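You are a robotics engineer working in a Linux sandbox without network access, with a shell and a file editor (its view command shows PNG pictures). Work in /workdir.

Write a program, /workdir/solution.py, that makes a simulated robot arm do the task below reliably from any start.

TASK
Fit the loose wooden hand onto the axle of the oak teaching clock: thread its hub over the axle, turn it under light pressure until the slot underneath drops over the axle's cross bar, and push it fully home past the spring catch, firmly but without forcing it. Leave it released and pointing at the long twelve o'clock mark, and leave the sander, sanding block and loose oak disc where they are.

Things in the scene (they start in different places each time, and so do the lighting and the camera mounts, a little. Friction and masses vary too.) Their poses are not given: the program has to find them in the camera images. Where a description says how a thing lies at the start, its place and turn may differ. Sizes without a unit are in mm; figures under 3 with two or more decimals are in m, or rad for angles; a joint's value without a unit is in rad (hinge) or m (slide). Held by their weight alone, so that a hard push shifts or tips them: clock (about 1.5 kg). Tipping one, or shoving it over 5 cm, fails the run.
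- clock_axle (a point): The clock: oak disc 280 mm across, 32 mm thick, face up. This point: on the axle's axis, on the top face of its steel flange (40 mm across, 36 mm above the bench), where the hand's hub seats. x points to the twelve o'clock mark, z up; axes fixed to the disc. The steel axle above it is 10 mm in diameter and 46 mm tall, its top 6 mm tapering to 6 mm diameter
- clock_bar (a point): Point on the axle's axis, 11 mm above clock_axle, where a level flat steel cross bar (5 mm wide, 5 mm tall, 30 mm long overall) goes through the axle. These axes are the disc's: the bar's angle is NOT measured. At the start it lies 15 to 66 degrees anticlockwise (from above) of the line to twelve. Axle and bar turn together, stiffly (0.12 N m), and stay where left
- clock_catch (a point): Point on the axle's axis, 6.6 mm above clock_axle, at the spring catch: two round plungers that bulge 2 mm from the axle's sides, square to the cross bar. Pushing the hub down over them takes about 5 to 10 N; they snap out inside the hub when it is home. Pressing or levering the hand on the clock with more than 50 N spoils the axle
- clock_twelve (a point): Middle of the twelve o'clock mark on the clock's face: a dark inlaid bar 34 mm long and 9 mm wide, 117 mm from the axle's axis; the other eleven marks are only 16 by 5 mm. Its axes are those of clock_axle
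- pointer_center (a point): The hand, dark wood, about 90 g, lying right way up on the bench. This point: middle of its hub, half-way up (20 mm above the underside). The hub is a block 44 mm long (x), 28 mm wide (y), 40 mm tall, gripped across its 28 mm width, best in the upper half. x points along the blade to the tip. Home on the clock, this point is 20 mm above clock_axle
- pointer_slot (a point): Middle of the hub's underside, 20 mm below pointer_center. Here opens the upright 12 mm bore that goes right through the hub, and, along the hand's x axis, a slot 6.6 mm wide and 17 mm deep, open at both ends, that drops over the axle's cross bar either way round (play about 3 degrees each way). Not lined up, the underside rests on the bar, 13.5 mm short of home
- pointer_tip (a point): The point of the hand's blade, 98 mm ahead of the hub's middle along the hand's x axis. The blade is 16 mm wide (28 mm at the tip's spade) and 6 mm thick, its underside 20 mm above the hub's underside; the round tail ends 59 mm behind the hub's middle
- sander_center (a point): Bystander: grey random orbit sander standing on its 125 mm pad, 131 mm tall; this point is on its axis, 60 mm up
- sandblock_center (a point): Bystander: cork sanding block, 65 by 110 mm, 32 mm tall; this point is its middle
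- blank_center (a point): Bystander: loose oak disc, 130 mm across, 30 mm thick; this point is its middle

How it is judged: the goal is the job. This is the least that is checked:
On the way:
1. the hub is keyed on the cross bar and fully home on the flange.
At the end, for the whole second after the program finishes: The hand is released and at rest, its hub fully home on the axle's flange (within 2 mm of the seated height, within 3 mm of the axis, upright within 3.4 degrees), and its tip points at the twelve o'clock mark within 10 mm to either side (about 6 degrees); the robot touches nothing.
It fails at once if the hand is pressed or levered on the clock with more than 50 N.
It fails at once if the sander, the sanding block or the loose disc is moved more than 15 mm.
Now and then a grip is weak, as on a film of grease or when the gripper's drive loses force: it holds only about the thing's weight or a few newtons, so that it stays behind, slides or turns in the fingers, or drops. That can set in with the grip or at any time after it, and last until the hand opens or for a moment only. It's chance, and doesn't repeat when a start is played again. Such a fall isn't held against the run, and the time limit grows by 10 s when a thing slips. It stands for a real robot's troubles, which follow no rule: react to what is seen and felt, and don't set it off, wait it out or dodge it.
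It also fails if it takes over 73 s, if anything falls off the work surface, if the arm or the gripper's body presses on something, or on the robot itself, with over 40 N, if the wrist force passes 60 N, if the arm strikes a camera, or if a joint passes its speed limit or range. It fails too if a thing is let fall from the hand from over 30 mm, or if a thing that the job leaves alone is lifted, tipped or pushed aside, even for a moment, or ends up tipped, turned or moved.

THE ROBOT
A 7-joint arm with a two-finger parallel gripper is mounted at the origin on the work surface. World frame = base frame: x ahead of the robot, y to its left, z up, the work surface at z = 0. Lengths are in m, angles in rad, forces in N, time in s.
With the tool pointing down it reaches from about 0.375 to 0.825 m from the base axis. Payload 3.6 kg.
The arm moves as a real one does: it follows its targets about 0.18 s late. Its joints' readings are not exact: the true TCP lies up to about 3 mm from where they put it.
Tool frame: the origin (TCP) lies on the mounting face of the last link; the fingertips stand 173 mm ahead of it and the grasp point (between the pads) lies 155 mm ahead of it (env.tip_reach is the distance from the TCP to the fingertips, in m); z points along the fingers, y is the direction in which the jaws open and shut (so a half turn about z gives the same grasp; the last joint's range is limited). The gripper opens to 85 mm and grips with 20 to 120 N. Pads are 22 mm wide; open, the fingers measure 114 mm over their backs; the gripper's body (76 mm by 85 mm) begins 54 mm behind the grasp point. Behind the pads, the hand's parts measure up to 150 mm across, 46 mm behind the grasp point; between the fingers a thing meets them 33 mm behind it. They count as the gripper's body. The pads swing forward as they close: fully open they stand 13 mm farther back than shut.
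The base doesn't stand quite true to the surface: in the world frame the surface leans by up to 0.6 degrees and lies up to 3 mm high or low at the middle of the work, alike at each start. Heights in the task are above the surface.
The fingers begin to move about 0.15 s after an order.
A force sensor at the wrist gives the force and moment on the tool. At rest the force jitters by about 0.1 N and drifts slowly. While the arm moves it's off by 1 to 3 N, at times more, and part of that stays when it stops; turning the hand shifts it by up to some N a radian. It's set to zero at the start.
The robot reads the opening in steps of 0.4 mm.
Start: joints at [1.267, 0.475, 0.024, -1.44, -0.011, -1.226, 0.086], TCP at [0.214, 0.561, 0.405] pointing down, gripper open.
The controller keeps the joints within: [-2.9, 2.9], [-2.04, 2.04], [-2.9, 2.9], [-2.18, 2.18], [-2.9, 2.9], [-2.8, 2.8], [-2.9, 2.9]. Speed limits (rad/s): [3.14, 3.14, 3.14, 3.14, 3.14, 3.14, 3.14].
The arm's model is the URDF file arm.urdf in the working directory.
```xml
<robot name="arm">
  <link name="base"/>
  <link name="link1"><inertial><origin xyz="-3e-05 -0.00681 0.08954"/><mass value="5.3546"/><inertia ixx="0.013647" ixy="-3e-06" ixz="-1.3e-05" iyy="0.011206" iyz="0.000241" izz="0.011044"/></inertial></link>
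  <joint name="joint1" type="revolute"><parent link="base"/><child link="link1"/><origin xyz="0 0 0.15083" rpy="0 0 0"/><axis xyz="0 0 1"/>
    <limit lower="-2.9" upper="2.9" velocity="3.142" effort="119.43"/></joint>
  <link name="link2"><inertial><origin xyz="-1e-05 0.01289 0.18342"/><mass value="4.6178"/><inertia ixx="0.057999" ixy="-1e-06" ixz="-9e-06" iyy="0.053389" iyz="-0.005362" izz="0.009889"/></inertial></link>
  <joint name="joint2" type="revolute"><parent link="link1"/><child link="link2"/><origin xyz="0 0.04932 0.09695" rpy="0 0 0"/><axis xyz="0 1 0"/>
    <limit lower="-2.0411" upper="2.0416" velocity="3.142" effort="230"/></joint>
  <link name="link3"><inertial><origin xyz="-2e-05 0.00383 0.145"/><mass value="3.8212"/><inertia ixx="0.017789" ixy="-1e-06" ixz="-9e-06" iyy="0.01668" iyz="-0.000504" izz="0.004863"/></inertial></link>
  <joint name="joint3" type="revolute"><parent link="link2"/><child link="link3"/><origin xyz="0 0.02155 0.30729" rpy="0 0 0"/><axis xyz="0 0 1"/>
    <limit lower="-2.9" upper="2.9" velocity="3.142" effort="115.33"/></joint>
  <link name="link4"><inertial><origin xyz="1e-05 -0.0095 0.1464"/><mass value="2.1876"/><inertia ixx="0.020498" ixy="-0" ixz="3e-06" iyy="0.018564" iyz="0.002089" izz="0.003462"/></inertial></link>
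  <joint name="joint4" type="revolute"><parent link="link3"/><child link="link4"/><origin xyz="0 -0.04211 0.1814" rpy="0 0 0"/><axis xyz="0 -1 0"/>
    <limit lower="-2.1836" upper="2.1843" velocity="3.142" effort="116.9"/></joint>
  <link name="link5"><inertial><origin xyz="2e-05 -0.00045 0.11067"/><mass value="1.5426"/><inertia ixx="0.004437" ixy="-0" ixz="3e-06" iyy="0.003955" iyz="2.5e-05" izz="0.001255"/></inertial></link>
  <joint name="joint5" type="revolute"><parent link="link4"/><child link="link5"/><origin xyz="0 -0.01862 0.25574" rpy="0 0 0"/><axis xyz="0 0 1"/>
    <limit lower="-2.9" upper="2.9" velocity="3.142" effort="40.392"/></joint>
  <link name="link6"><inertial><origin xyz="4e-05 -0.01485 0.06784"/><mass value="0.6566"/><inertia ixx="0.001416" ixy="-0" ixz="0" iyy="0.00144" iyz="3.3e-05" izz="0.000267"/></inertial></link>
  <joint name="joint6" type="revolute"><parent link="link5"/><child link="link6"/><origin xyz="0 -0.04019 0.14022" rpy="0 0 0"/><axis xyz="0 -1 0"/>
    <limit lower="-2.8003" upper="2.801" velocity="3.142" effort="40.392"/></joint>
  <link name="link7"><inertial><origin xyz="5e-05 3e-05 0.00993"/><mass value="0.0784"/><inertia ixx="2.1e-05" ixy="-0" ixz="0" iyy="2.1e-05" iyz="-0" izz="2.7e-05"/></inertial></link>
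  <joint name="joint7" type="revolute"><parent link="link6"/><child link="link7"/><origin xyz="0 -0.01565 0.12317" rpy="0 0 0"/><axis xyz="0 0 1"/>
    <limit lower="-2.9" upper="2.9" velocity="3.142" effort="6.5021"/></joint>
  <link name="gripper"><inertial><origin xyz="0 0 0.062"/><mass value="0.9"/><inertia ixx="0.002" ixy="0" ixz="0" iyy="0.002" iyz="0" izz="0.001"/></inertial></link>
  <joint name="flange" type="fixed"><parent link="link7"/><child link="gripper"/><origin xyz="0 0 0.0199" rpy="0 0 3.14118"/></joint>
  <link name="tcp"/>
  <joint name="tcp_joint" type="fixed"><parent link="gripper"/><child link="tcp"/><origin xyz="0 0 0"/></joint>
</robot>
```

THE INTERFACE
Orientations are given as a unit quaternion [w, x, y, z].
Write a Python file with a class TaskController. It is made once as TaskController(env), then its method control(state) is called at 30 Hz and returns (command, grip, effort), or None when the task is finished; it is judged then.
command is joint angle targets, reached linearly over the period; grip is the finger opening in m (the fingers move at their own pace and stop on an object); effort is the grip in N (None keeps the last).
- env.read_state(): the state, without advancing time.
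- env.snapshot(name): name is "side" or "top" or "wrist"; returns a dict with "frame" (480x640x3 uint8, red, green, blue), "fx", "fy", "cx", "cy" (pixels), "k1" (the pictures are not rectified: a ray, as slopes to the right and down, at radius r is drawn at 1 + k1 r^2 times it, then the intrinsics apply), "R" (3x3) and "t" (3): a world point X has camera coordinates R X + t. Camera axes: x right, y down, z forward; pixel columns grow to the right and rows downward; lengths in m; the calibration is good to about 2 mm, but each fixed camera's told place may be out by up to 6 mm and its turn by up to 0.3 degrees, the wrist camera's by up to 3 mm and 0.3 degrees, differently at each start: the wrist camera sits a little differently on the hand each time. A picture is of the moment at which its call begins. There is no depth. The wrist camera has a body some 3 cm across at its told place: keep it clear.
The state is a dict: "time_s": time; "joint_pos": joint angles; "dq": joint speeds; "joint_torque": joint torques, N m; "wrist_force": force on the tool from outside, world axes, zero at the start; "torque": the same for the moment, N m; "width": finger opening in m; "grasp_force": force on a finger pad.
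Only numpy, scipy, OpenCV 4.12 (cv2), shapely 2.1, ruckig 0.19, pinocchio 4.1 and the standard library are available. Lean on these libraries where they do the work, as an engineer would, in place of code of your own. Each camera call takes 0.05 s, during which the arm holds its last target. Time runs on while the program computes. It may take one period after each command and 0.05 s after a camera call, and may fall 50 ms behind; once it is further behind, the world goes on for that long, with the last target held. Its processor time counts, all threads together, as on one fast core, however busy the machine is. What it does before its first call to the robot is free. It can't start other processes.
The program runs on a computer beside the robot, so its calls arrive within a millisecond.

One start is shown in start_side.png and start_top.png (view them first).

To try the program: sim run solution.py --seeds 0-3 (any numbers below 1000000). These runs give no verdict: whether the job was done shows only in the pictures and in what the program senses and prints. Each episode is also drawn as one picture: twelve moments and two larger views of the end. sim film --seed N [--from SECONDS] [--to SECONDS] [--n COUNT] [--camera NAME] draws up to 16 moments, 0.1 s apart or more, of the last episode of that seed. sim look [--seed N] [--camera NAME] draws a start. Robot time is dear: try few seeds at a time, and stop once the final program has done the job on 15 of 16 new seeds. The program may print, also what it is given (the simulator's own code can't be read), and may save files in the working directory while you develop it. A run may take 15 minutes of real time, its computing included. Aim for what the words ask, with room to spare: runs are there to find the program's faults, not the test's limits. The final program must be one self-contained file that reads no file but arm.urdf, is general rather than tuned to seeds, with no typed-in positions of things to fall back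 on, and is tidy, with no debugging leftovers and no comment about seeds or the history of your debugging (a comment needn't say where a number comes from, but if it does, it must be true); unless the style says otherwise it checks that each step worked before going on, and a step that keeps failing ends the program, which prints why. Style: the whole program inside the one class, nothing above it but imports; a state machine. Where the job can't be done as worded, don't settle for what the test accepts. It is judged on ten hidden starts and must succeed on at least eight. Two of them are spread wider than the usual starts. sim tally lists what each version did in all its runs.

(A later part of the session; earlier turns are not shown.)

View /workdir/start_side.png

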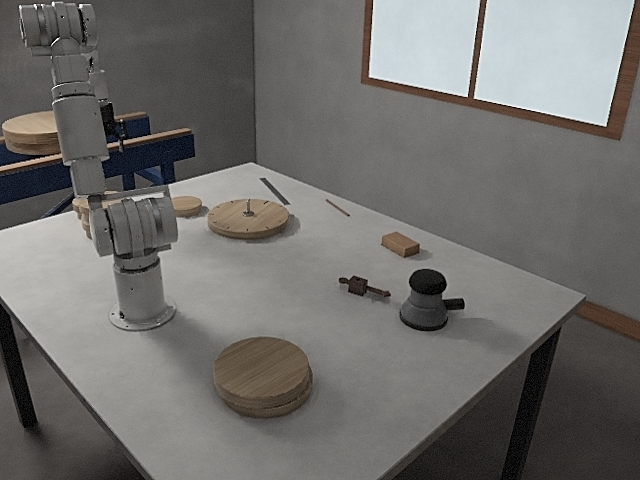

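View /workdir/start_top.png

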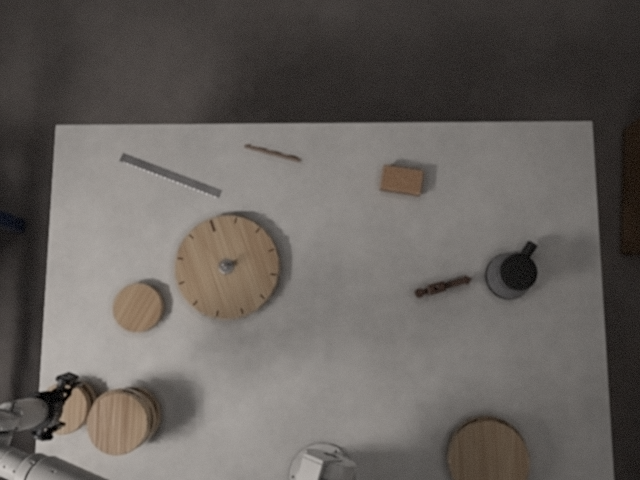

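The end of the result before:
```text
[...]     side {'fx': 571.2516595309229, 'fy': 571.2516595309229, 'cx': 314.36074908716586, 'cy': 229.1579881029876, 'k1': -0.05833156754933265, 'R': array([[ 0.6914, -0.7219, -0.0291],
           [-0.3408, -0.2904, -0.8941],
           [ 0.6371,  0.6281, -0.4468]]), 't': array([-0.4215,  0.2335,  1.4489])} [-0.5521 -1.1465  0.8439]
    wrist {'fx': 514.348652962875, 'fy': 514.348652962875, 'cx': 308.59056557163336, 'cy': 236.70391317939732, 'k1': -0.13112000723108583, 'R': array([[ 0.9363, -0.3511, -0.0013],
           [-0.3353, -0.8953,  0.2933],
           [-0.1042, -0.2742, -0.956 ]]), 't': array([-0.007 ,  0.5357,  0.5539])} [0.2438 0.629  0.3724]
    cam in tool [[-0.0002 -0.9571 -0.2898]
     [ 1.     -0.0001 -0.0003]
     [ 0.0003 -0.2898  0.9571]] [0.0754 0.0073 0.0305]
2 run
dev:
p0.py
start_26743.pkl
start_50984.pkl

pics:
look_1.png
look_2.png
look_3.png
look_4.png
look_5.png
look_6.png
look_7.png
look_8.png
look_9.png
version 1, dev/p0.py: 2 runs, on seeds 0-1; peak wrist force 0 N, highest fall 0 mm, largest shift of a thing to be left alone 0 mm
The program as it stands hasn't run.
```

```bash
cd /workdir; cat > dev/p1.py <<'E'
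import numpy as np, pickle, pinocchio as pin, cv2
from ruckig import Ruckig, InputParameter, Trajectory
class TaskController:
    def __init__(s, env):
        s.env=env; s.m=pin.buildModelFromUrdf('arm.urdf'); s.d=s.m.createData(); s.f=s.m.getFrameId('tcp')
        s.st=env.read_state(); s.q=np.array(s.st['joint_pos'])
        pin.framesForwardKinematics(s.m,s.d,s.q); T=s.d.oMf[s.f]
        s.pose=np.r_[T.translation+[0,0,-.155],np.arctan2(T.rotation[1,0],T.rotation[0,0])]
        s.g=s.run(); s.grip=.085; s.log=[]; s.shots=[]
    def ik(s,p):
        c,n=np.cos(p[3]),np.sin(p[3]); R=np.array([[c,n,0],[n,-c,0],[0,0,-1]]); q=s.q.copy()
        for i in range(4):
            J=pin.computeFrameJacobian(s.m,s.d,q,s.f,pin.LOCAL_WORLD_ALIGNED); T=pin.updateFramePlacement(s.m,s.d,s.f)
            e=np.r_[p[:3]+[0,0,.155]-T.translation,pin.log3(R@T.rotation.T),-.02*q[2]]
            q+=np.linalg.solve(np.vstack([J,np.eye(7)[2]]),e)
        return q
    def move(s,p):
        i=InputParameter(4); i.current_position=list(s.pose); i.target_position=list(p)
        i.max_velocity=[.45,.45,.35,1.6]; i.max_acceleration=[1.2,1.2,1.2,4]; i.max_jerk=[6,6,6,20]
        t=Trajectory(4); Ruckig(4).calculate(i,t)
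        for k in range(1,int(t.duration*30)+2):
            s.pose=np.array(t.at_time(min(k/30,t.duration))[0]); yield
    def wait(s,t):
        for i in range(int(t*30)): yield
    def proj(s,c,X):
        P=X@np.array(c['R']).T+c['t']; u=P[...,:2]/P[...,2:]; u=u*(1+c['k1']*(u*u).sum(-1,keepdims=True))
        return (u*[c['fx'],c['fy']]+[c['cx'],c['cy']]).astype(np.float32)
    def shot(s,n,cam='wrist'):
        c=s.env.snapshot(cam); c['name']=n; c['q']=s.st['joint_pos']; c['pose']=s.pose.copy(); s.shots.append(c); return c
    def run(s):
        c=s.shot('top','top'); h=.003
        xs=np.arange(.25,.9,h); ys=np.arange(-.65,.65,h); X=np.stack([*np.meshgrid(xs,ys,indexing='ij'),np.full((len(xs),len(ys)),.03)],-1)
        im=cv2.remap(c['frame'],s.proj(c,X),None,cv2.INTER_LINEAR).astype(np.float32); im/=np.median(im.reshape(-1,3),0)
        red=(im[...,0]-im[...,2])/(im.sum(-1)+.01); L=im.mean(-1)
        oak=((red>.08)&(L>.5)).astype(np.float32); k=cv2.getStructuringElement(cv2.MORPH_ELLIPSE,(93,93)).astype(np.float32)
        i,j=np.unravel_index(cv2.filter2D(oak,-1,k,borderType=cv2.BORDER_CONSTANT).argmax(),oak.shape); ck=X[i,j]
        dark=((red>.05)&(L<.5)).astype(np.uint8); dark=cv2.morphologyEx(dark,cv2.MORPH_OPEN,np.ones((3,3)))
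        n,lab,stt,cen=cv2.connectedComponentsWithStats(dark); b=1+stt[1:,4].argmax(); P=X[lab==b][:,:2]; hd=P.mean(0); v=np.linalg.svd(P-hd,full_matrices=False)[2][0]
        if (((P-hd)@v)**3).sum()<0: v=-v
        a=np.arctan2(v[1],v[0]); print(ck,hd,a)
        if abs(a-np.arctan2(hd[1],hd[0]))>2.8: a-=np.sign(a)*np.pi
        for n,p in [('ck_hi',[ck[0],ck[1],.25,0]),('ck_mid',[ck[0]-.02,ck[1],.15,0]),('ck_lo',[ck[0],ck[1],.115,0]),('ck_lo2',[ck[0],ck[1],.115,1.3]),('hd_hi',[*hd,.16,a]),('hd_lo',[*hd,.09,a])]:
            yield from s.move(np.array(p,float)); yield from s.wait(.5); s.shot(n)
        yield from s.move(np.array([*hd,.032,a])); yield from s.wait(.4); s.shot('pre')
        s.grip=0; yield from s.wait(1.2); s.shot('grip')
        yield from s.move(np.array([*hd,.05,a])); yield from s.wait(.6); s.shot('lift')
        pickle.dump((s.shots,s.log),open(f'dev/p1_{int(abs(c["t"][0])*1e6)}.pkl','wb'))
    def control(s, st):
        s.st=st
        try: next(s.g)
        except StopIteration: return None
        s.q=s.ik(s.pose); s.log.append((st,s.pose.copy(),s.q.copy()))
        return s.q,s.grip,60
E
sim run dev/p1.py --seeds 1-2; ls dev
python3 -c "
import cv2,numpy as np,pickle,glob
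for k,f in enumerate(sorted(glob.glob('dev/p1_*.pkl'))):
  im=[c['frame'][...,::-1] for c in pickle.load(open(f,'rb'))[0][1:]]
  cv2.imwrite(f'm{k}.png',np.vstack([np.hstack(im[i:i+3]) for i in (0,3,6)]))"
```

View /workdir/m0.png

View /workdir/m1.png

```text
seed 1: ran (16.27 s)
  peaks (forces smoothed over 0.04 s; joint_speed as a share of its limit): {'wrist_N': 8.17, 'joint_speed': 0.51}
  printed:
    [0.535 0.049 0.03 ] [ 0.50724719 -0.25069663] -2.151681806663432
seed 2: ran (16.73 s)
  peaks (forces smoothed over 0.04 s; joint_speed as a share of its limit): {'wrist_N': 8.26, 'joint_speed': 0.51}
  printed:
    [ 0.439 -0.008  0.03 ] [ 0.53938851 -0.23505743] -2.6797804210132967
seed 1 drawn, picture: /workdir/pics/film_4_1.png
seed 2 drawn, picture: /workdir/pics/film_4_2.png
2 run
p0.py
p1.py
p1_26743.pkl
p1_62785.pkl
start_26743.pkl
start_50984.pkl
```

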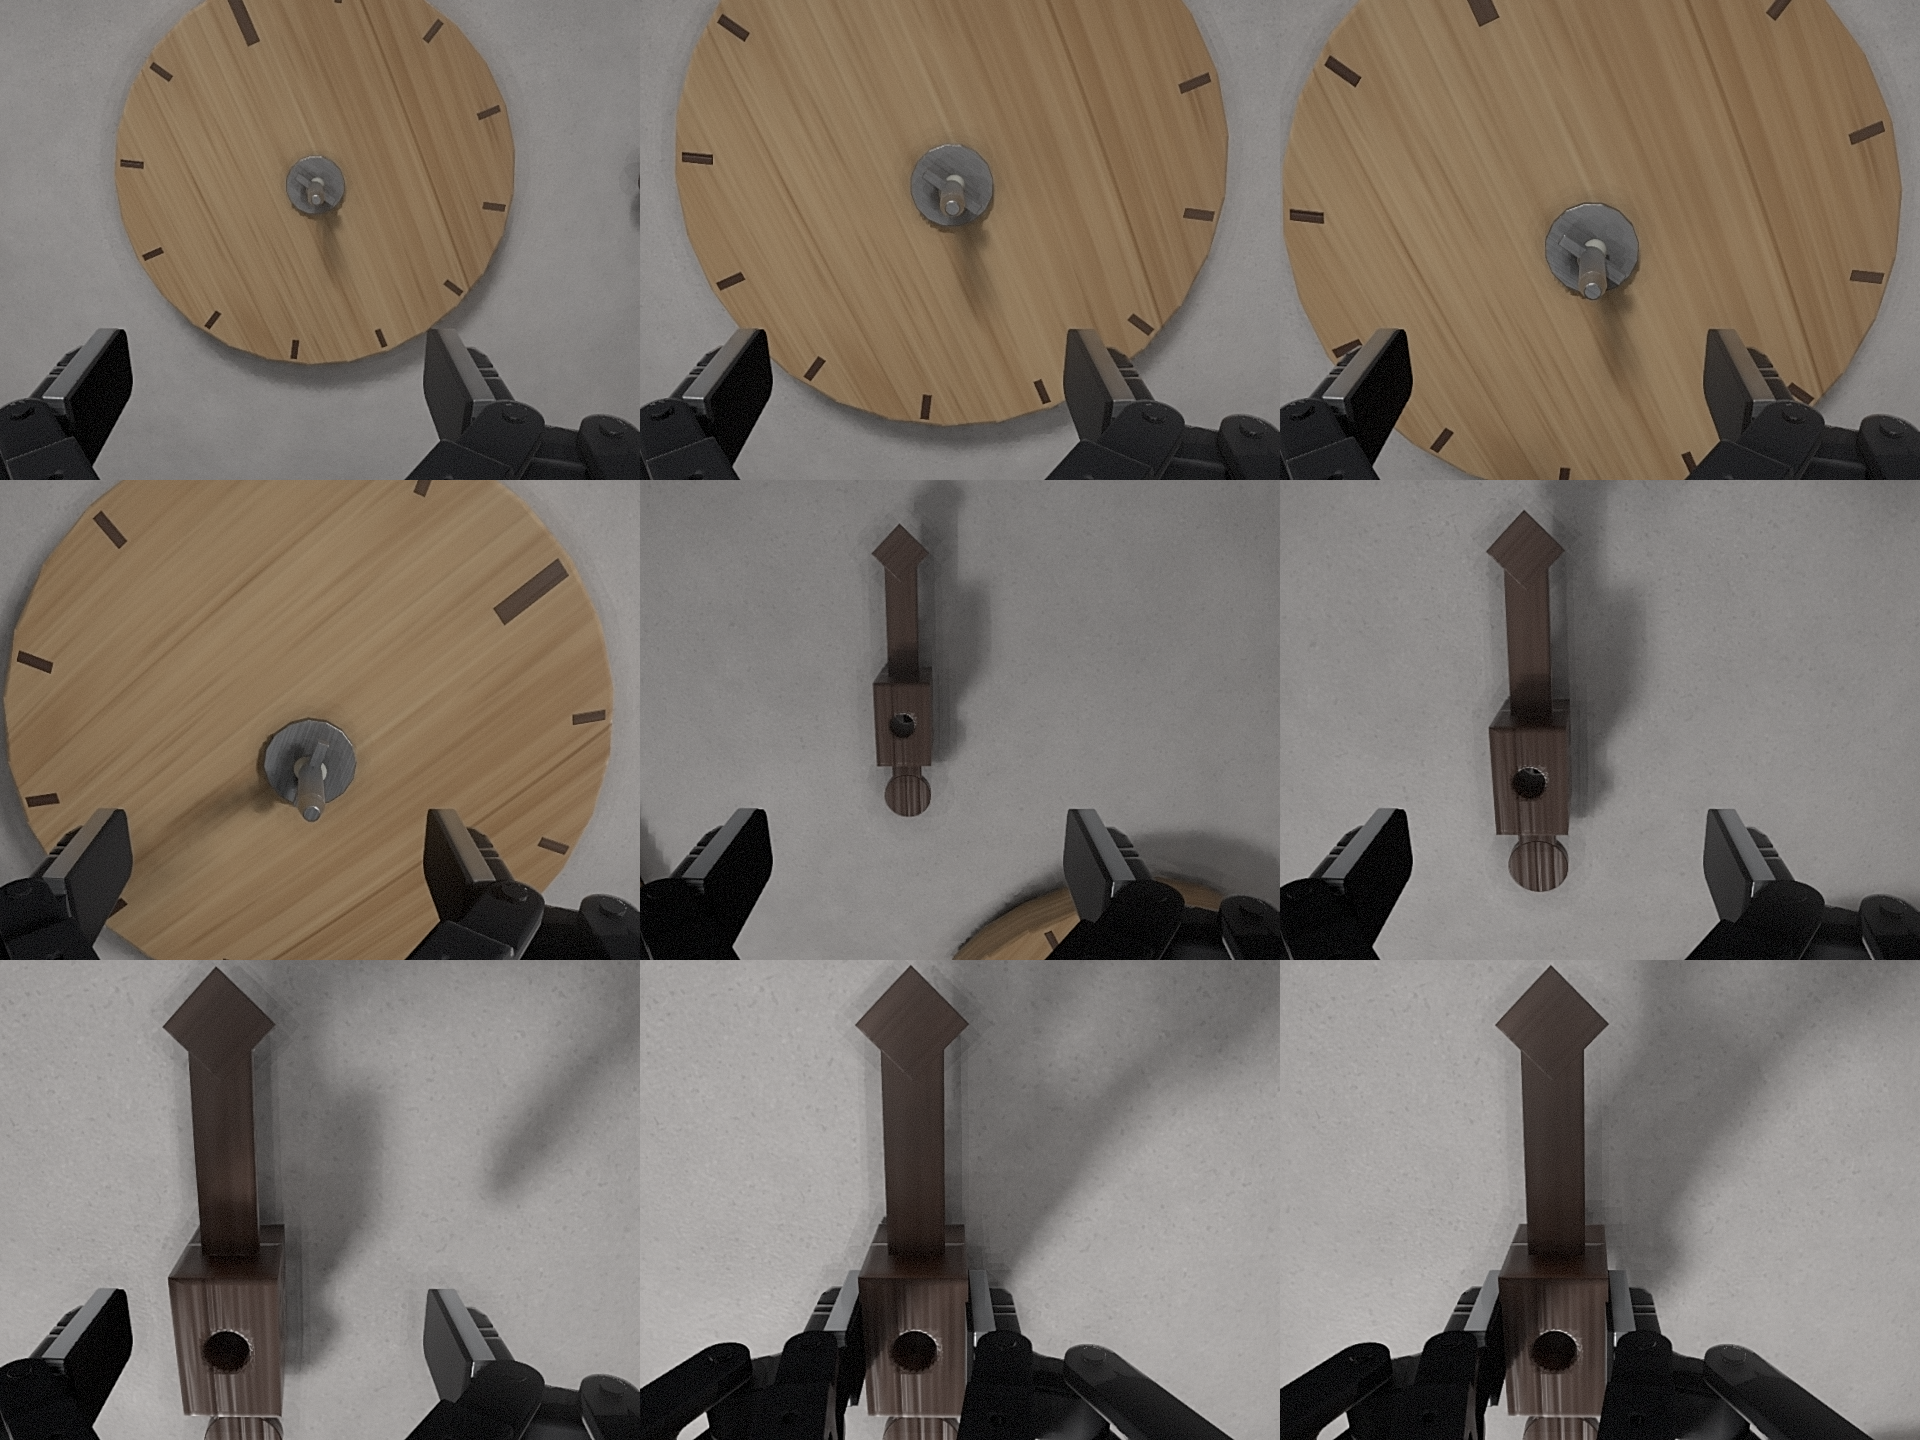

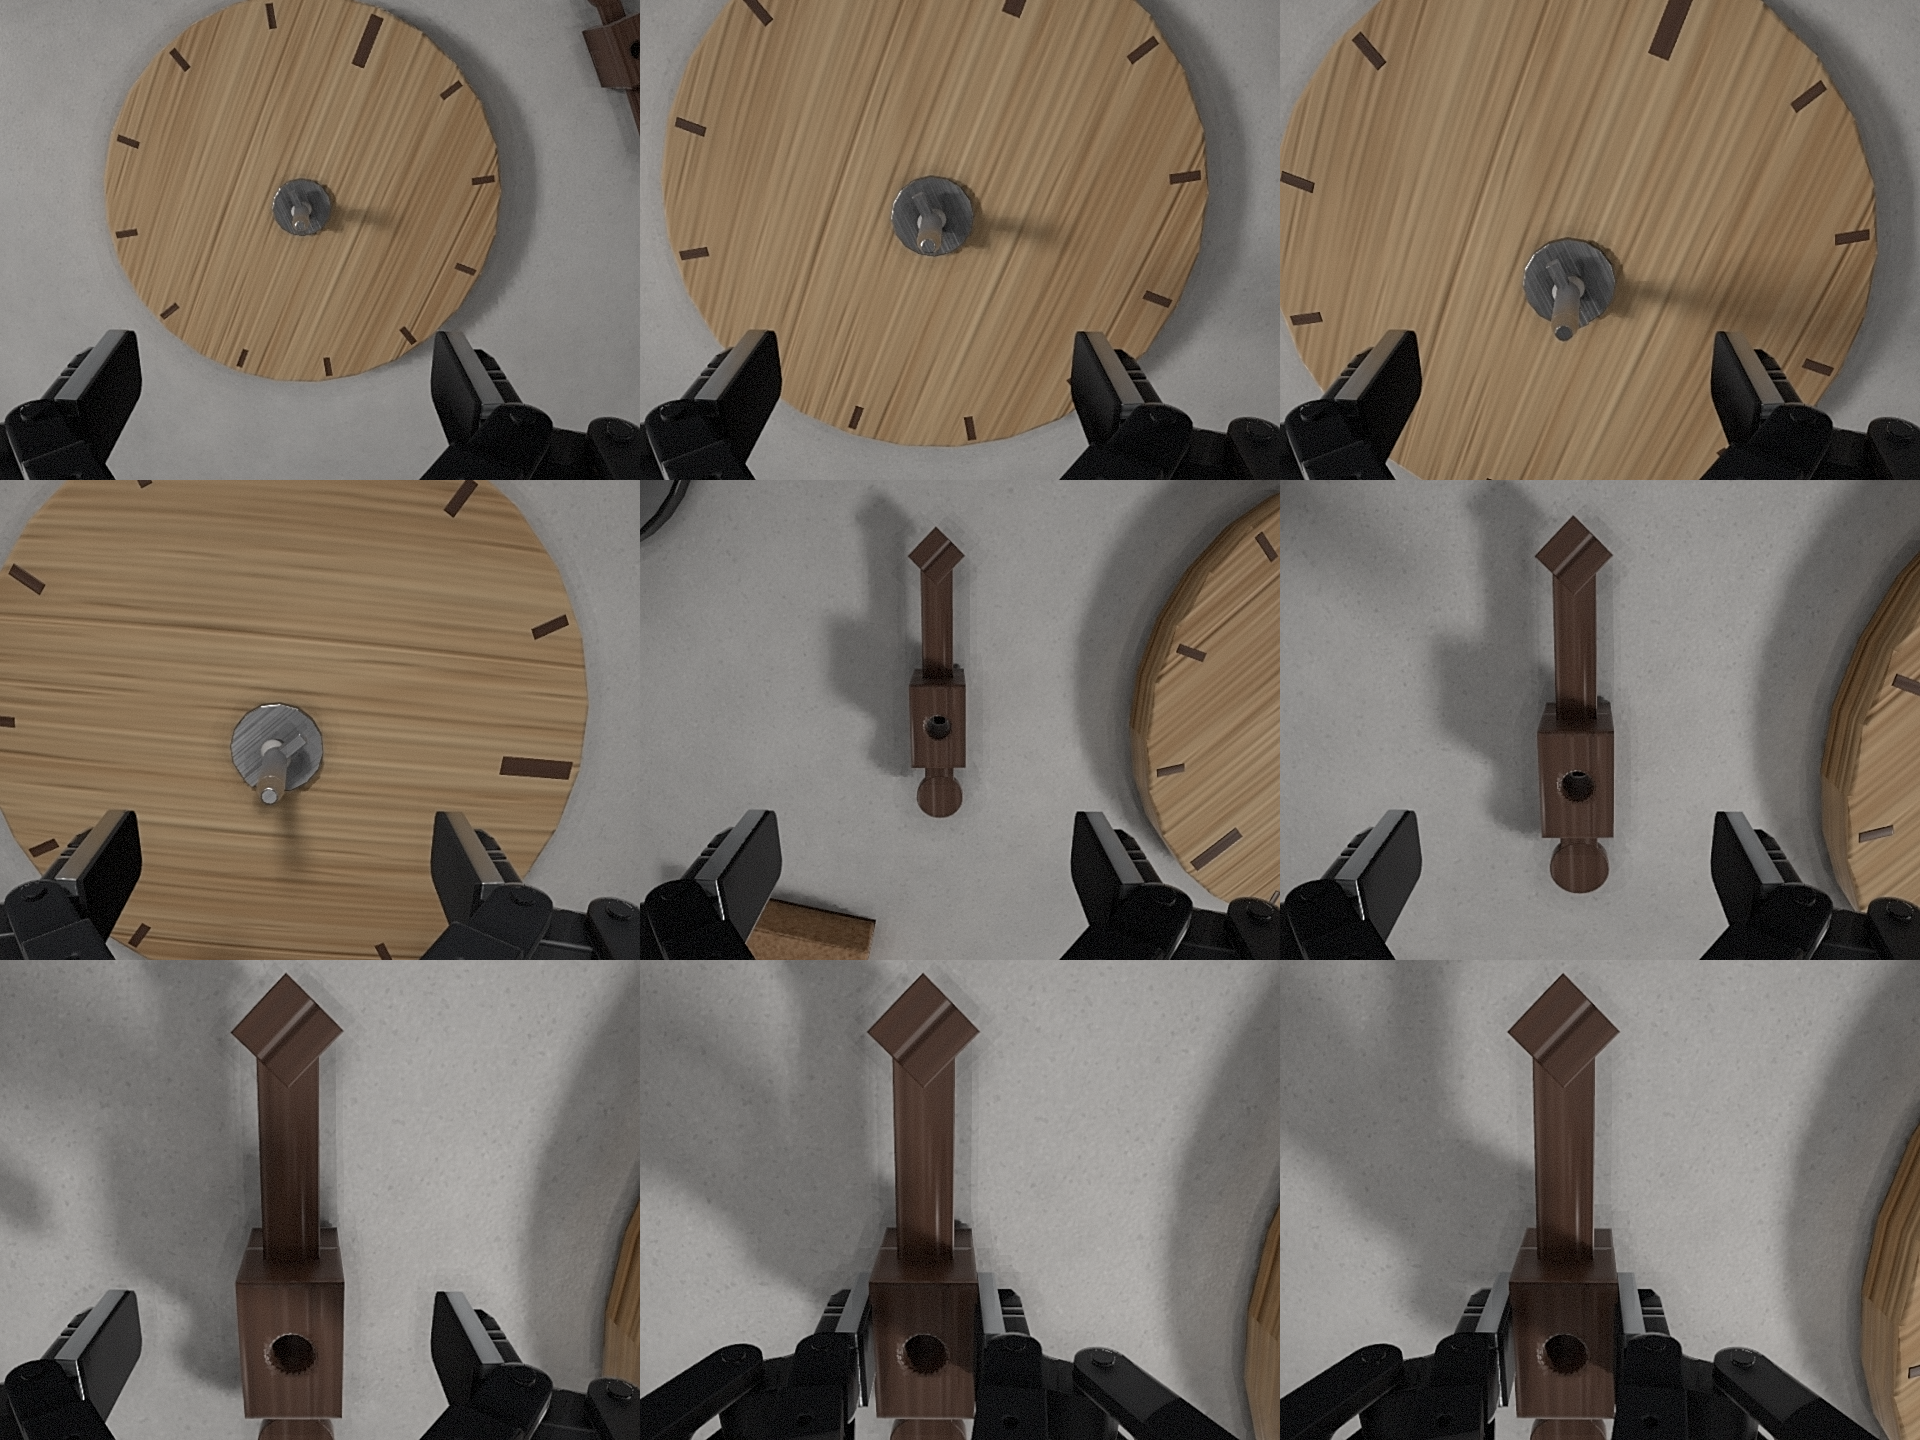

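```bash
cd /workdir; cat > dev/a1.py <<'E'
import cv2,numpy as np,pickle,glob,pinocchio as pin
np.set_printoptions(precision=2,suppress=True,linewidth=170)
m=pin.buildModelFromUrdf('arm.urdf'); d=m.createData(); f=m.getFrameId('tcp')
def proj(c,X):
    P=X@np.array(c['R']).T+c['t']; u=P[...,:2]/P[...,2:]; u=u*(1+c['k1']*(u*u).sum(-1,keepdims=True))
    return (u*[c['fx'],c['fy']]+[c['cx'],c['cy']]).astype(np.float32)
shots,log=pickle.load(open('dev/p1_26743.pkl','rb'))
for st,p,q in log[::5]:
    pin.framesForwardKinematics(m,d,st['joint_pos']); T=d.oMf[f]; g=T.act(np.array([0,0,.155]))
    print(f"{st['time_s']:.2f}",p[:3]*1e3,(g-p[:3])*1e3,st['wrist_force'],st['torque'],round(st['width']*1e3,1),round(st['grasp_force'],1))
for c in shots[1:]:
    pin.framesForwardKinematics(m,d,c['q']); T=d.oMf[f]; R=np.array(c['R']); print(c['name'],1e3*T.actInv(-R.T@c['t']),(c['q']*57.3))
out=[]
for nm,z in (('hd_lo',.026),('hd_lo',.040),('pre',.026),('pre',.04)):
    c=[c for c in shots if c['name']==nm][0]; p=c['pose']; a=p[3]
    u,v=np.meshgrid(np.arange(-.07,.12,.0002),np.arange(.03,-.02,-.0002))
    X=np.stack([p[0]+u*np.cos(a)-v*np.sin(a),p[1]+u*np.sin(a)+v*np.cos(a),u*0+z],-1)
    out.append(cv2.remap(c['frame'],proj(c,X),None,cv2.INTER_CUBIC)[...,::-1])
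cv2.imwrite('m.png',cv2.convertScaleAbs(np.vstack(out),alpha=1.5))
E
python3 dev/a1.py
```

View /workdir/m.png

```text
0.00 [210.6  560.98 248.21] [-0.39 -0.44 -0.02] [0. 0. 0.] [ 0.01 -0.02  0.  ] 85.6 0.0
0.22 [218.56 553.02 248.39] [-8.77  8.1   0.09] [-0.29  0.32 -0.21] [ 0.02  0.04 -0.  ] 85.2 0.0
0.38 [251.16 516.35 248.57] [-35.01  38.39  -0.23] [-2.19  0.19  0.05] [0.06 0.08 0.01] 84.8 0.0
0.55 [292.51 450.32 248.75] [-48.14  73.2   -0.29] [0.39 4.07 1.4 ] [ 0.07  0.04 -0.  ] 84.8 0.0
0.72 [333.92 375.39 248.93] [-49.08  89.75   0.26] [ 1.1   0.52 -2.99] [0.04 0.01 0.01] 84.8 0.0
0.88 [375.33 300.39 249.11] [-48.32  92.97   0.75] [-1.2  -0.05  0.14] [-0.02  0.01  0.  ] 84.8 0.0
1.05 [416.74 225.39 249.29] [-48.12  93.53   0.8 ] [-2.61 -0.18  2.45] [-0.    0.   -0.01] 84.8 0.0
1.22 [458.15 150.63 249.46] [-48.26  93.66   0.73] [-0.54  0.69 -0.74] [ 0.01 -0.    0.  ] 84.8 0.0
1.38 [499.34  87.35 249.64] [-51.14  81.36   0.97] [1.48 0.9  1.15] [-0.03  0.02  0.  ] 84.8 0.0
1.55 [529.22  54.78 249.82] [-40.37  46.41   1.58] [-0.73  1.43  0.32] [-0.02  0.    0.01] 84.8 0.0
1.72 [535.  49. 250.] [-15.01   9.43   1.55] [-0.64 -1.17 -0.59] [-0.04 -0.03  0.01] 84.8 0.0
1.88 [535.  49. 250.] [-3.61 -1.96  1.27] [-0.48 -0.18  0.88] [-0.07 -0.    0.01] 84.8 0.0
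2.05 [535.  49. 250.] [-1.14  2.27  0.56] [-0.39  0.36  0.14] [ 0.   -0.01  0.  ] 84.8 0.0
2.22 [535.  49. 250.] [-0.56  3.13  0.18] [-0.03 -0.03 -0.54] [-0.02  0.01  0.02] 84.8 0.0
2.43 [533.12  49.   247.63] [1.72 1.33 2.33] [-0.6   0.09 -0.09] [-0.    0.01  0.02] 84.8 0.0
2.60 [528.15  49.   224.84] [ 7.02  0.99 23.67] [0.69 1.06 0.67] [ 0.03 -0.09 -0.  ] 84.8 0.0
2.77 [523.17  49.   185.15] [ 7.24  0.17 44.41] [-1.33  0.31  1.52] [-0.01  0.02 -0.  ] 84.8 0.0
2.93 [518.2   49.   155.61] [ 7.   -0.7  39.05] [-1.18  0.15  1.17] [-0.    0.02  0.01] 84.8 0.0
3.10 [515.  49. 150.] [ 4.57 -1.03 14.41] [-0.43 -0.2  -1.23] [-0.  0.  0.] 84.8 0.0
3.27 [515.  49. 150.] [ 0.96 -0.81  3.06] [-0.31  0.31 -0.71] [-0.01  0.02  0.01] 84.8 0.0
3.43 [515.  49. 150.] [ 0.29 -0.34  0.86] [-0.39  0.22  0.25] [0.   0.01 0.02] 84.8 0.0
3.60 [515.  49. 150.] [ 0.1  -0.06  0.32] [-0.18  0.39 -0.29] [0.   0.   0.01] 84.8 0.0
3.82 [517.24  49.   147.63] [-2.21  0.03  2.46] [-0.12  0.45 -0.27] [0.   0.01 0.01] 84.8 0.0
3.98 [525.74  49.   130.76] [-10.06   0.1   15.79] [-1.12  0.52  0.14] [0.   0.03 0.01] 84.8 0.0
4.15 [533.85  49.   116.15] [-11.21   0.79  16.96] [-0.05 -0.2   0.68] [-0.01  0.03  0.01] 84.8 0.0
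4.32 [535.  49. 115.] [-4.27  0.45  4.39] [ 0.49 -0.11 -0.78] [-0.01  0.01 -0.01] 84.8 0.0
4.48 [535.  49. 115.] [-0.45 -0.27  0.58] [-0.4   0.   -0.02] [ 0.    0.   -0.01] 84.8 0.0
4.65 [535.  49. 115.] [ 0.08 -0.29  0.18] [-0.34 -0.16  0.02] [ 0.02  0.02 -0.  ] 84.8 0.0
4.82 [535.  49. 115.] [ 0.17 -0.28  0.1 ] [-0.43  0.18 -0.08] [-0.    0.03 -0.01] 84.8 0.0
5.03 [535.  49. 115.] [ 0.18 -0.28  0.03] [-0.51 -0.03  0.17] [ 0.01  0.01 -0.02] 84.8 0.0
5.20 [535.  49. 115.] [ 0.18 -0.28  0.01] [-0.57  0.31  0.29] [ 0.    0.01 -0.  ] 84.8 0.0
5.37 [535.  49. 115.] [ 0.18 -0.28  0.  ] [-0.69 -0.3  -0.21] [-0.01 -0.01  0.01] 84.8 0.0
5.53 [535.  49. 115.] [ 0.18 -0.28  0.  ] [0.29 0.12 0.54] [-0.01 -0.01  0.  ] 84.8 0.0
5.70 [535.  49. 115.] [ 0.18 -0.28  0.  ] [-0.97 -0.36 -0.92] [0.01 0.   0.01] 84.8 0.0
5.87 [535.  49. 115.] [ 0.18 -0.28  0.  ] [0.11 0.07 0.05] [-0.    0.01  0.02] 84.8 0.0
6.03 [535.  49. 115.] [ 0.18 -0.28  0.  ] [-0.01 -0.81  1.2 ] [-0.01  0.    0.01] 84.8 0.0
6.20 [535.  49. 115.] [ 0.18 -0.28  0.  ] [-0.58  0.91  0.31] [-0.01  0.01  0.01] 84.8 0.0
6.37 [535.  49. 115.] [ 0.18 -0.28  0.  ] [-0.39  0.28 -0.43] [-0.01  0.02 -0.  ] 84.8 0.0
6.53 [535.  49. 115.] [ 0.18 -0.28  0.  ] [ 0.09  0.24 -0.04] [-0.   -0.01 -0.01] 84.8 0.0
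6.70 [535.  49. 115.] [ 0.18 -0.28  0.  ] [0.08 0.17 0.05] [-0.01 -0.   -0.01] 84.8 0.0
6.92 [534.39  48.   115.79] [ 0.79  0.72 -0.79] [ 0.11  0.32 -0.  ] [-0.01 -0.    0.  ] 84.8 0.0
7.08 [532.66  33.9  118.62] [ 2.15 14.75 -3.62] [0.12 0.17 0.18] [-0.01  0.   -0.  ] 84.8 0.0
7.25 [530.93  13.71 121.45] [ 4.16 24.54 -4.55] [ 0.12 -0.03 -0.45] [ 0.   -0.    0.01] 84.8 0.0
7.42 [529.2   -6.49 124.28] [ 4.27 25.9  -4.45] [ 0.15 -0.14 -0.18] [0.01 0.01 0.01] 84.8 0.0
7.58 [527.47 -26.69 127.11] [ 4.36 25.98 -4.43] [-0.87  0.29  0.01] [-0.    0.01 -0.  ] 84.8 0.0
7.75 [525.75 -46.88 129.94] [ 4.41 25.91 -4.41] [-1.18 -1.86  1.83] [0.   0.02 0.01] 84.8 0.0
7.92 [524.02 -67.08 132.77] [ 3.76 25.82 -4.78] [-1.73 -0.86  1.4 ] [-0. -0. -0.] 84.8 0.0
8.08 [522.29 -87.28 135.6 ] [ 1.87 25.83 -5.83] [-1.44  0.58  0.4 ] [-0.01  0.01 -0.  ] 84.8 0.0
8.25 [ 520.56 -107.48  138.43] [ 1.07 25.9  -6.04] [-2.11  0.73 -0.13] [-0.01 -0.   -0.01] 84.8 0.0
8.42 [ 518.83 -127.67  141.26] [ 1.12 25.96 -6.06] [0.04 0.29 1.97] [ 0.01  0.01 -0.  ] 84.8 0.0
8.58 [ 517.1  -147.87  144.09] [ 1.22 26.   -5.78] [-0.22  1.91 -0.72] [0.01 0.02 0.  ] 84.8 0.0
8.75 [ 515.37 -168.07  146.92] [ 1.45 26.01 -4.81] [ 0.26  0.31 -0.14] [-0.02  0.01 -0.03] 84.8 0.0
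8.92 [ 513.64 -188.26  149.75] [ 1.81 25.98 -3.14] [-2.73  1.22 -0.68] [-0.    0.02 -0.  ] 84.8 0.0
9.08 [ 511.91 -208.46  152.57] [ 1.92 26.   -2.73] [-0.15 -0.34 -0.35] [-0.01  0.01 -0.01] 84.8 0.0
9.25 [ 510.18 -228.66  155.4 ] [ 1.95 26.03 -2.7 ] [0.6  0.99 1.02] [ 0.01  0.01 -0.02] 84.8 0.0
9.42 [ 508.45 -246.81  158.23] [ 1.98 24.02 -2.7 ] [-0.99  1.5  -0.72] [-0.    0.   -0.01] 84.8 0.0
9.58 [ 507.25 -250.7   160.  ] [ 0.64  8.37 -1.69] [-0.44  2.2   1.7 ] [-0.01  0.01 -0.02] 84.8 0.0
9.75 [ 507.25 -250.7   160.  ] [-2.52 -2.05  0.2 ] [-0.96 -0.04  0.81] [-0.06  0.05 -0.02] 84.8 0.0
9.92 [ 507.25 -250.7   160.  ] [0.78 3.21 0.12] [-0.27  2.12 -0.22] [ 0.08 -0.05 -0.01] 84.8 0.0
10.08 [ 507.25 -250.7   160.  ] [-0.04  0.92  0.  ] [0.4  0.63 0.03] [-0.   -0.01 -0.01] 84.8 0.0
10.30 [ 507.25 -250.7   155.37] [-1.37 -1.92  4.55] [ 0.04 -0.47  0.12] [-0.04  0.04 -0.02] 84.8 0.0
10.47 [ 507.25 -250.7   130.17] [ 1.75 -1.69 26.58] [0.21 0.41 1.25] [-0.01 -0.01 -0.01] 84.8 0.0
10.63 [ 507.25 -250.7   100.53] [ 1.97 -0.6  35.05] [ 0.17  0.28 -0.99] [ 0.02  0.01 -0.03] 84.8 0.0
10.80 [ 507.25 -250.7    90.15] [ 0.86 -0.01 18.05] [-1.39  2.26 -0.97] [0.   0.01 0.  ] 84.8 0.0
10.97 [ 507.25 -250.7    90.  ] [ 0.06 -0.56  3.77] [-0.31  1.01  0.54] [-0.01  0.02 -0.02] 84.8 0.0
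11.13 [ 507.25 -250.7    90.  ] [-0.44 -1.54  0.86] [-0.45  0.67 -0.3 ] [-0.    0.   -0.01] 84.8 0.0
11.30 [ 507.25 -250.7    90.  ] [-0.01 -0.48  0.34] [-0.47  0.72 -0.03] [ 0.   -0.   -0.01] 84.8 0.0
11.52 [ 507.25 -250.7    89.  ] [0.15 0.11 1.1 ] [-0.08  0.41  0.07] [ 0.01  0.01 -0.01] 84.8 0.0
11.68 [ 507.25 -250.7    72.9 ] [ 0.34  0.16 15.78] [-0.8   0.04  0.21] [ 0.01  0.02 -0.02] 84.8 0.0
11.85 [ 507.25 -250.7    45.54] [ 0.47  0.13 29.92] [-1.28  0.71  1.88] [-0.01  0.01 -0.03] 84.8 0.0
12.02 [ 507.25 -250.7    32.44] [ 0.04  0.31 18.88] [ 1.99 -0.3  -0.81] [ 0.01  0.02 -0.02] 84.8 0.0
12.18 [ 507.25 -250.7    32.  ] [-0.3   0.2   4.01] [-0.47  1.   -0.02] [ 0.01  0.01 -0.01] 84.8 0.0
12.35 [ 507.25 -250.7    32.  ] [0.04 0.   0.75] [-0.1   0.55 -0.01] [-0.    0.01 -0.03] 84.8 0.0
12.52 [ 507.25 -250.7    32.  ] [ 0.11 -0.03  0.29] [-0.54  0.77  0.6 ] [-0.02  0.01 -0.01] 84.8 0.0
12.73 [ 507.25 -250.7    32.  ] [ 0.05 -0.01  0.1 ] [-0.53  0.72  0.58] [ 0.    0.01 -0.03] 84.8 0.0
12.90 [ 507.25 -250.7    32.  ] [ 0.03 -0.    0.04] [-0.35  0.89  0.43] [-0.    0.02 -0.01] 65.7 0.0
13.07 [ 507.25 -250.7    32.  ] [ 1.32 -0.58  0.08] [0.93 0.2  0.57] [-0.07 -0.09  0.01] 40.8 0.2
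13.23 [ 507.25 -250.7    32.  ] [ 1.14 -0.5   0.28] [-0.24  0.5   5.87] [-0.02  0.04 -0.01] 27.1 60.2
13.40 [ 507.25 -250.7    32.  ] [ 1.13 -0.51  0.28] [0.01 0.73 8.3 ] [ 0.07 -0.02 -0.03] 27.1 60.7
13.57 [ 507.25 -250.7    32.  ] [ 1.14 -0.51  0.28] [-0.04  0.77  8.15] [ 0.08  0.01 -0.02] 27.1 60.7
13.73 [ 507.25 -250.7    32.  ] [ 1.14 -0.51  0.28] [-0.06  0.77  8.1 ] [ 0.07  0.   -0.02] 27.1 60.7
13.95 [ 507.25 -250.7    34.36] [ 1.14 -0.51 -2.08] [-0.07  0.78  8.09] [ 0.07  0.   -0.03] 27.1 60.7
14.12 [ 507.25 -250.7    46.23] [  0.07  -0.03 -13.9 ] [1.29 0.36 2.01] [-0.01 -0.22 -0.01] 27.1 60.0
14.28 [ 507.25 -250.7    50.  ] [ -3.7    1.16 -10.34] [-1.24  0.67 -0.38] [ 0.01  0.03 -0.03] 27.1 59.6
14.45 [ 507.25 -250.7    50.  ] [-1.46  0.44 -2.76] [-0.96  1.4  -1.08] [ 0.02  0.01 -0.03] 27.1 59.6
14.62 [ 507.25 -250.7    50.  ] [-0.72  0.15 -0.82] [-0.21  1.1  -0.97] [-0.01 -0.01 -0.01] 27.1 59.6
14.78 [ 507.25 -250.7    50.  ] [-0.34  0.   -0.27] [-0.15  0.72 -0.9 ] [-0.    0.01 -0.01] 27.1 59.6
ck_hi [75.44  7.34 30.53] [ 10.32  20.55   0.06 -92.84  -0.   -66.6   10.14]
ck_mid [75.44  7.34 30.53] [  10.5    24.6     0.   -103.43   -0.    -51.99   10.53]
ck_lo [75.44  7.34 30.53] [  10.08   29.13   -0.   -102.21    0.01  -48.63   10.14]
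ck_lo2 [75.44  7.34 30.53] [  10.08   29.15   -0.   -102.2     0.01  -48.63  -64.37]
hd_hi [75.44  7.34 30.53] [-21.66  28.59   0.02 -94.96   0.01 -56.53 101.66]
hd_lo [75.44  7.34 30.53] [-21.7   33.67   0.02 -98.59   0.01 -47.74 101.65]
pre [75.44  7.34 30.53] [ -21.67   38.6    -0.   -100.54    0.01  -40.85  101.65]
grip [75.44  7.34 30.53] [ -21.64   38.61   -0.02 -100.53   -0.05  -40.66  101.65]
lift [75.44  7.34 30.53] [ -21.65   37.03   -0.01 -100.06   -0.04  -42.94  101.65]
```

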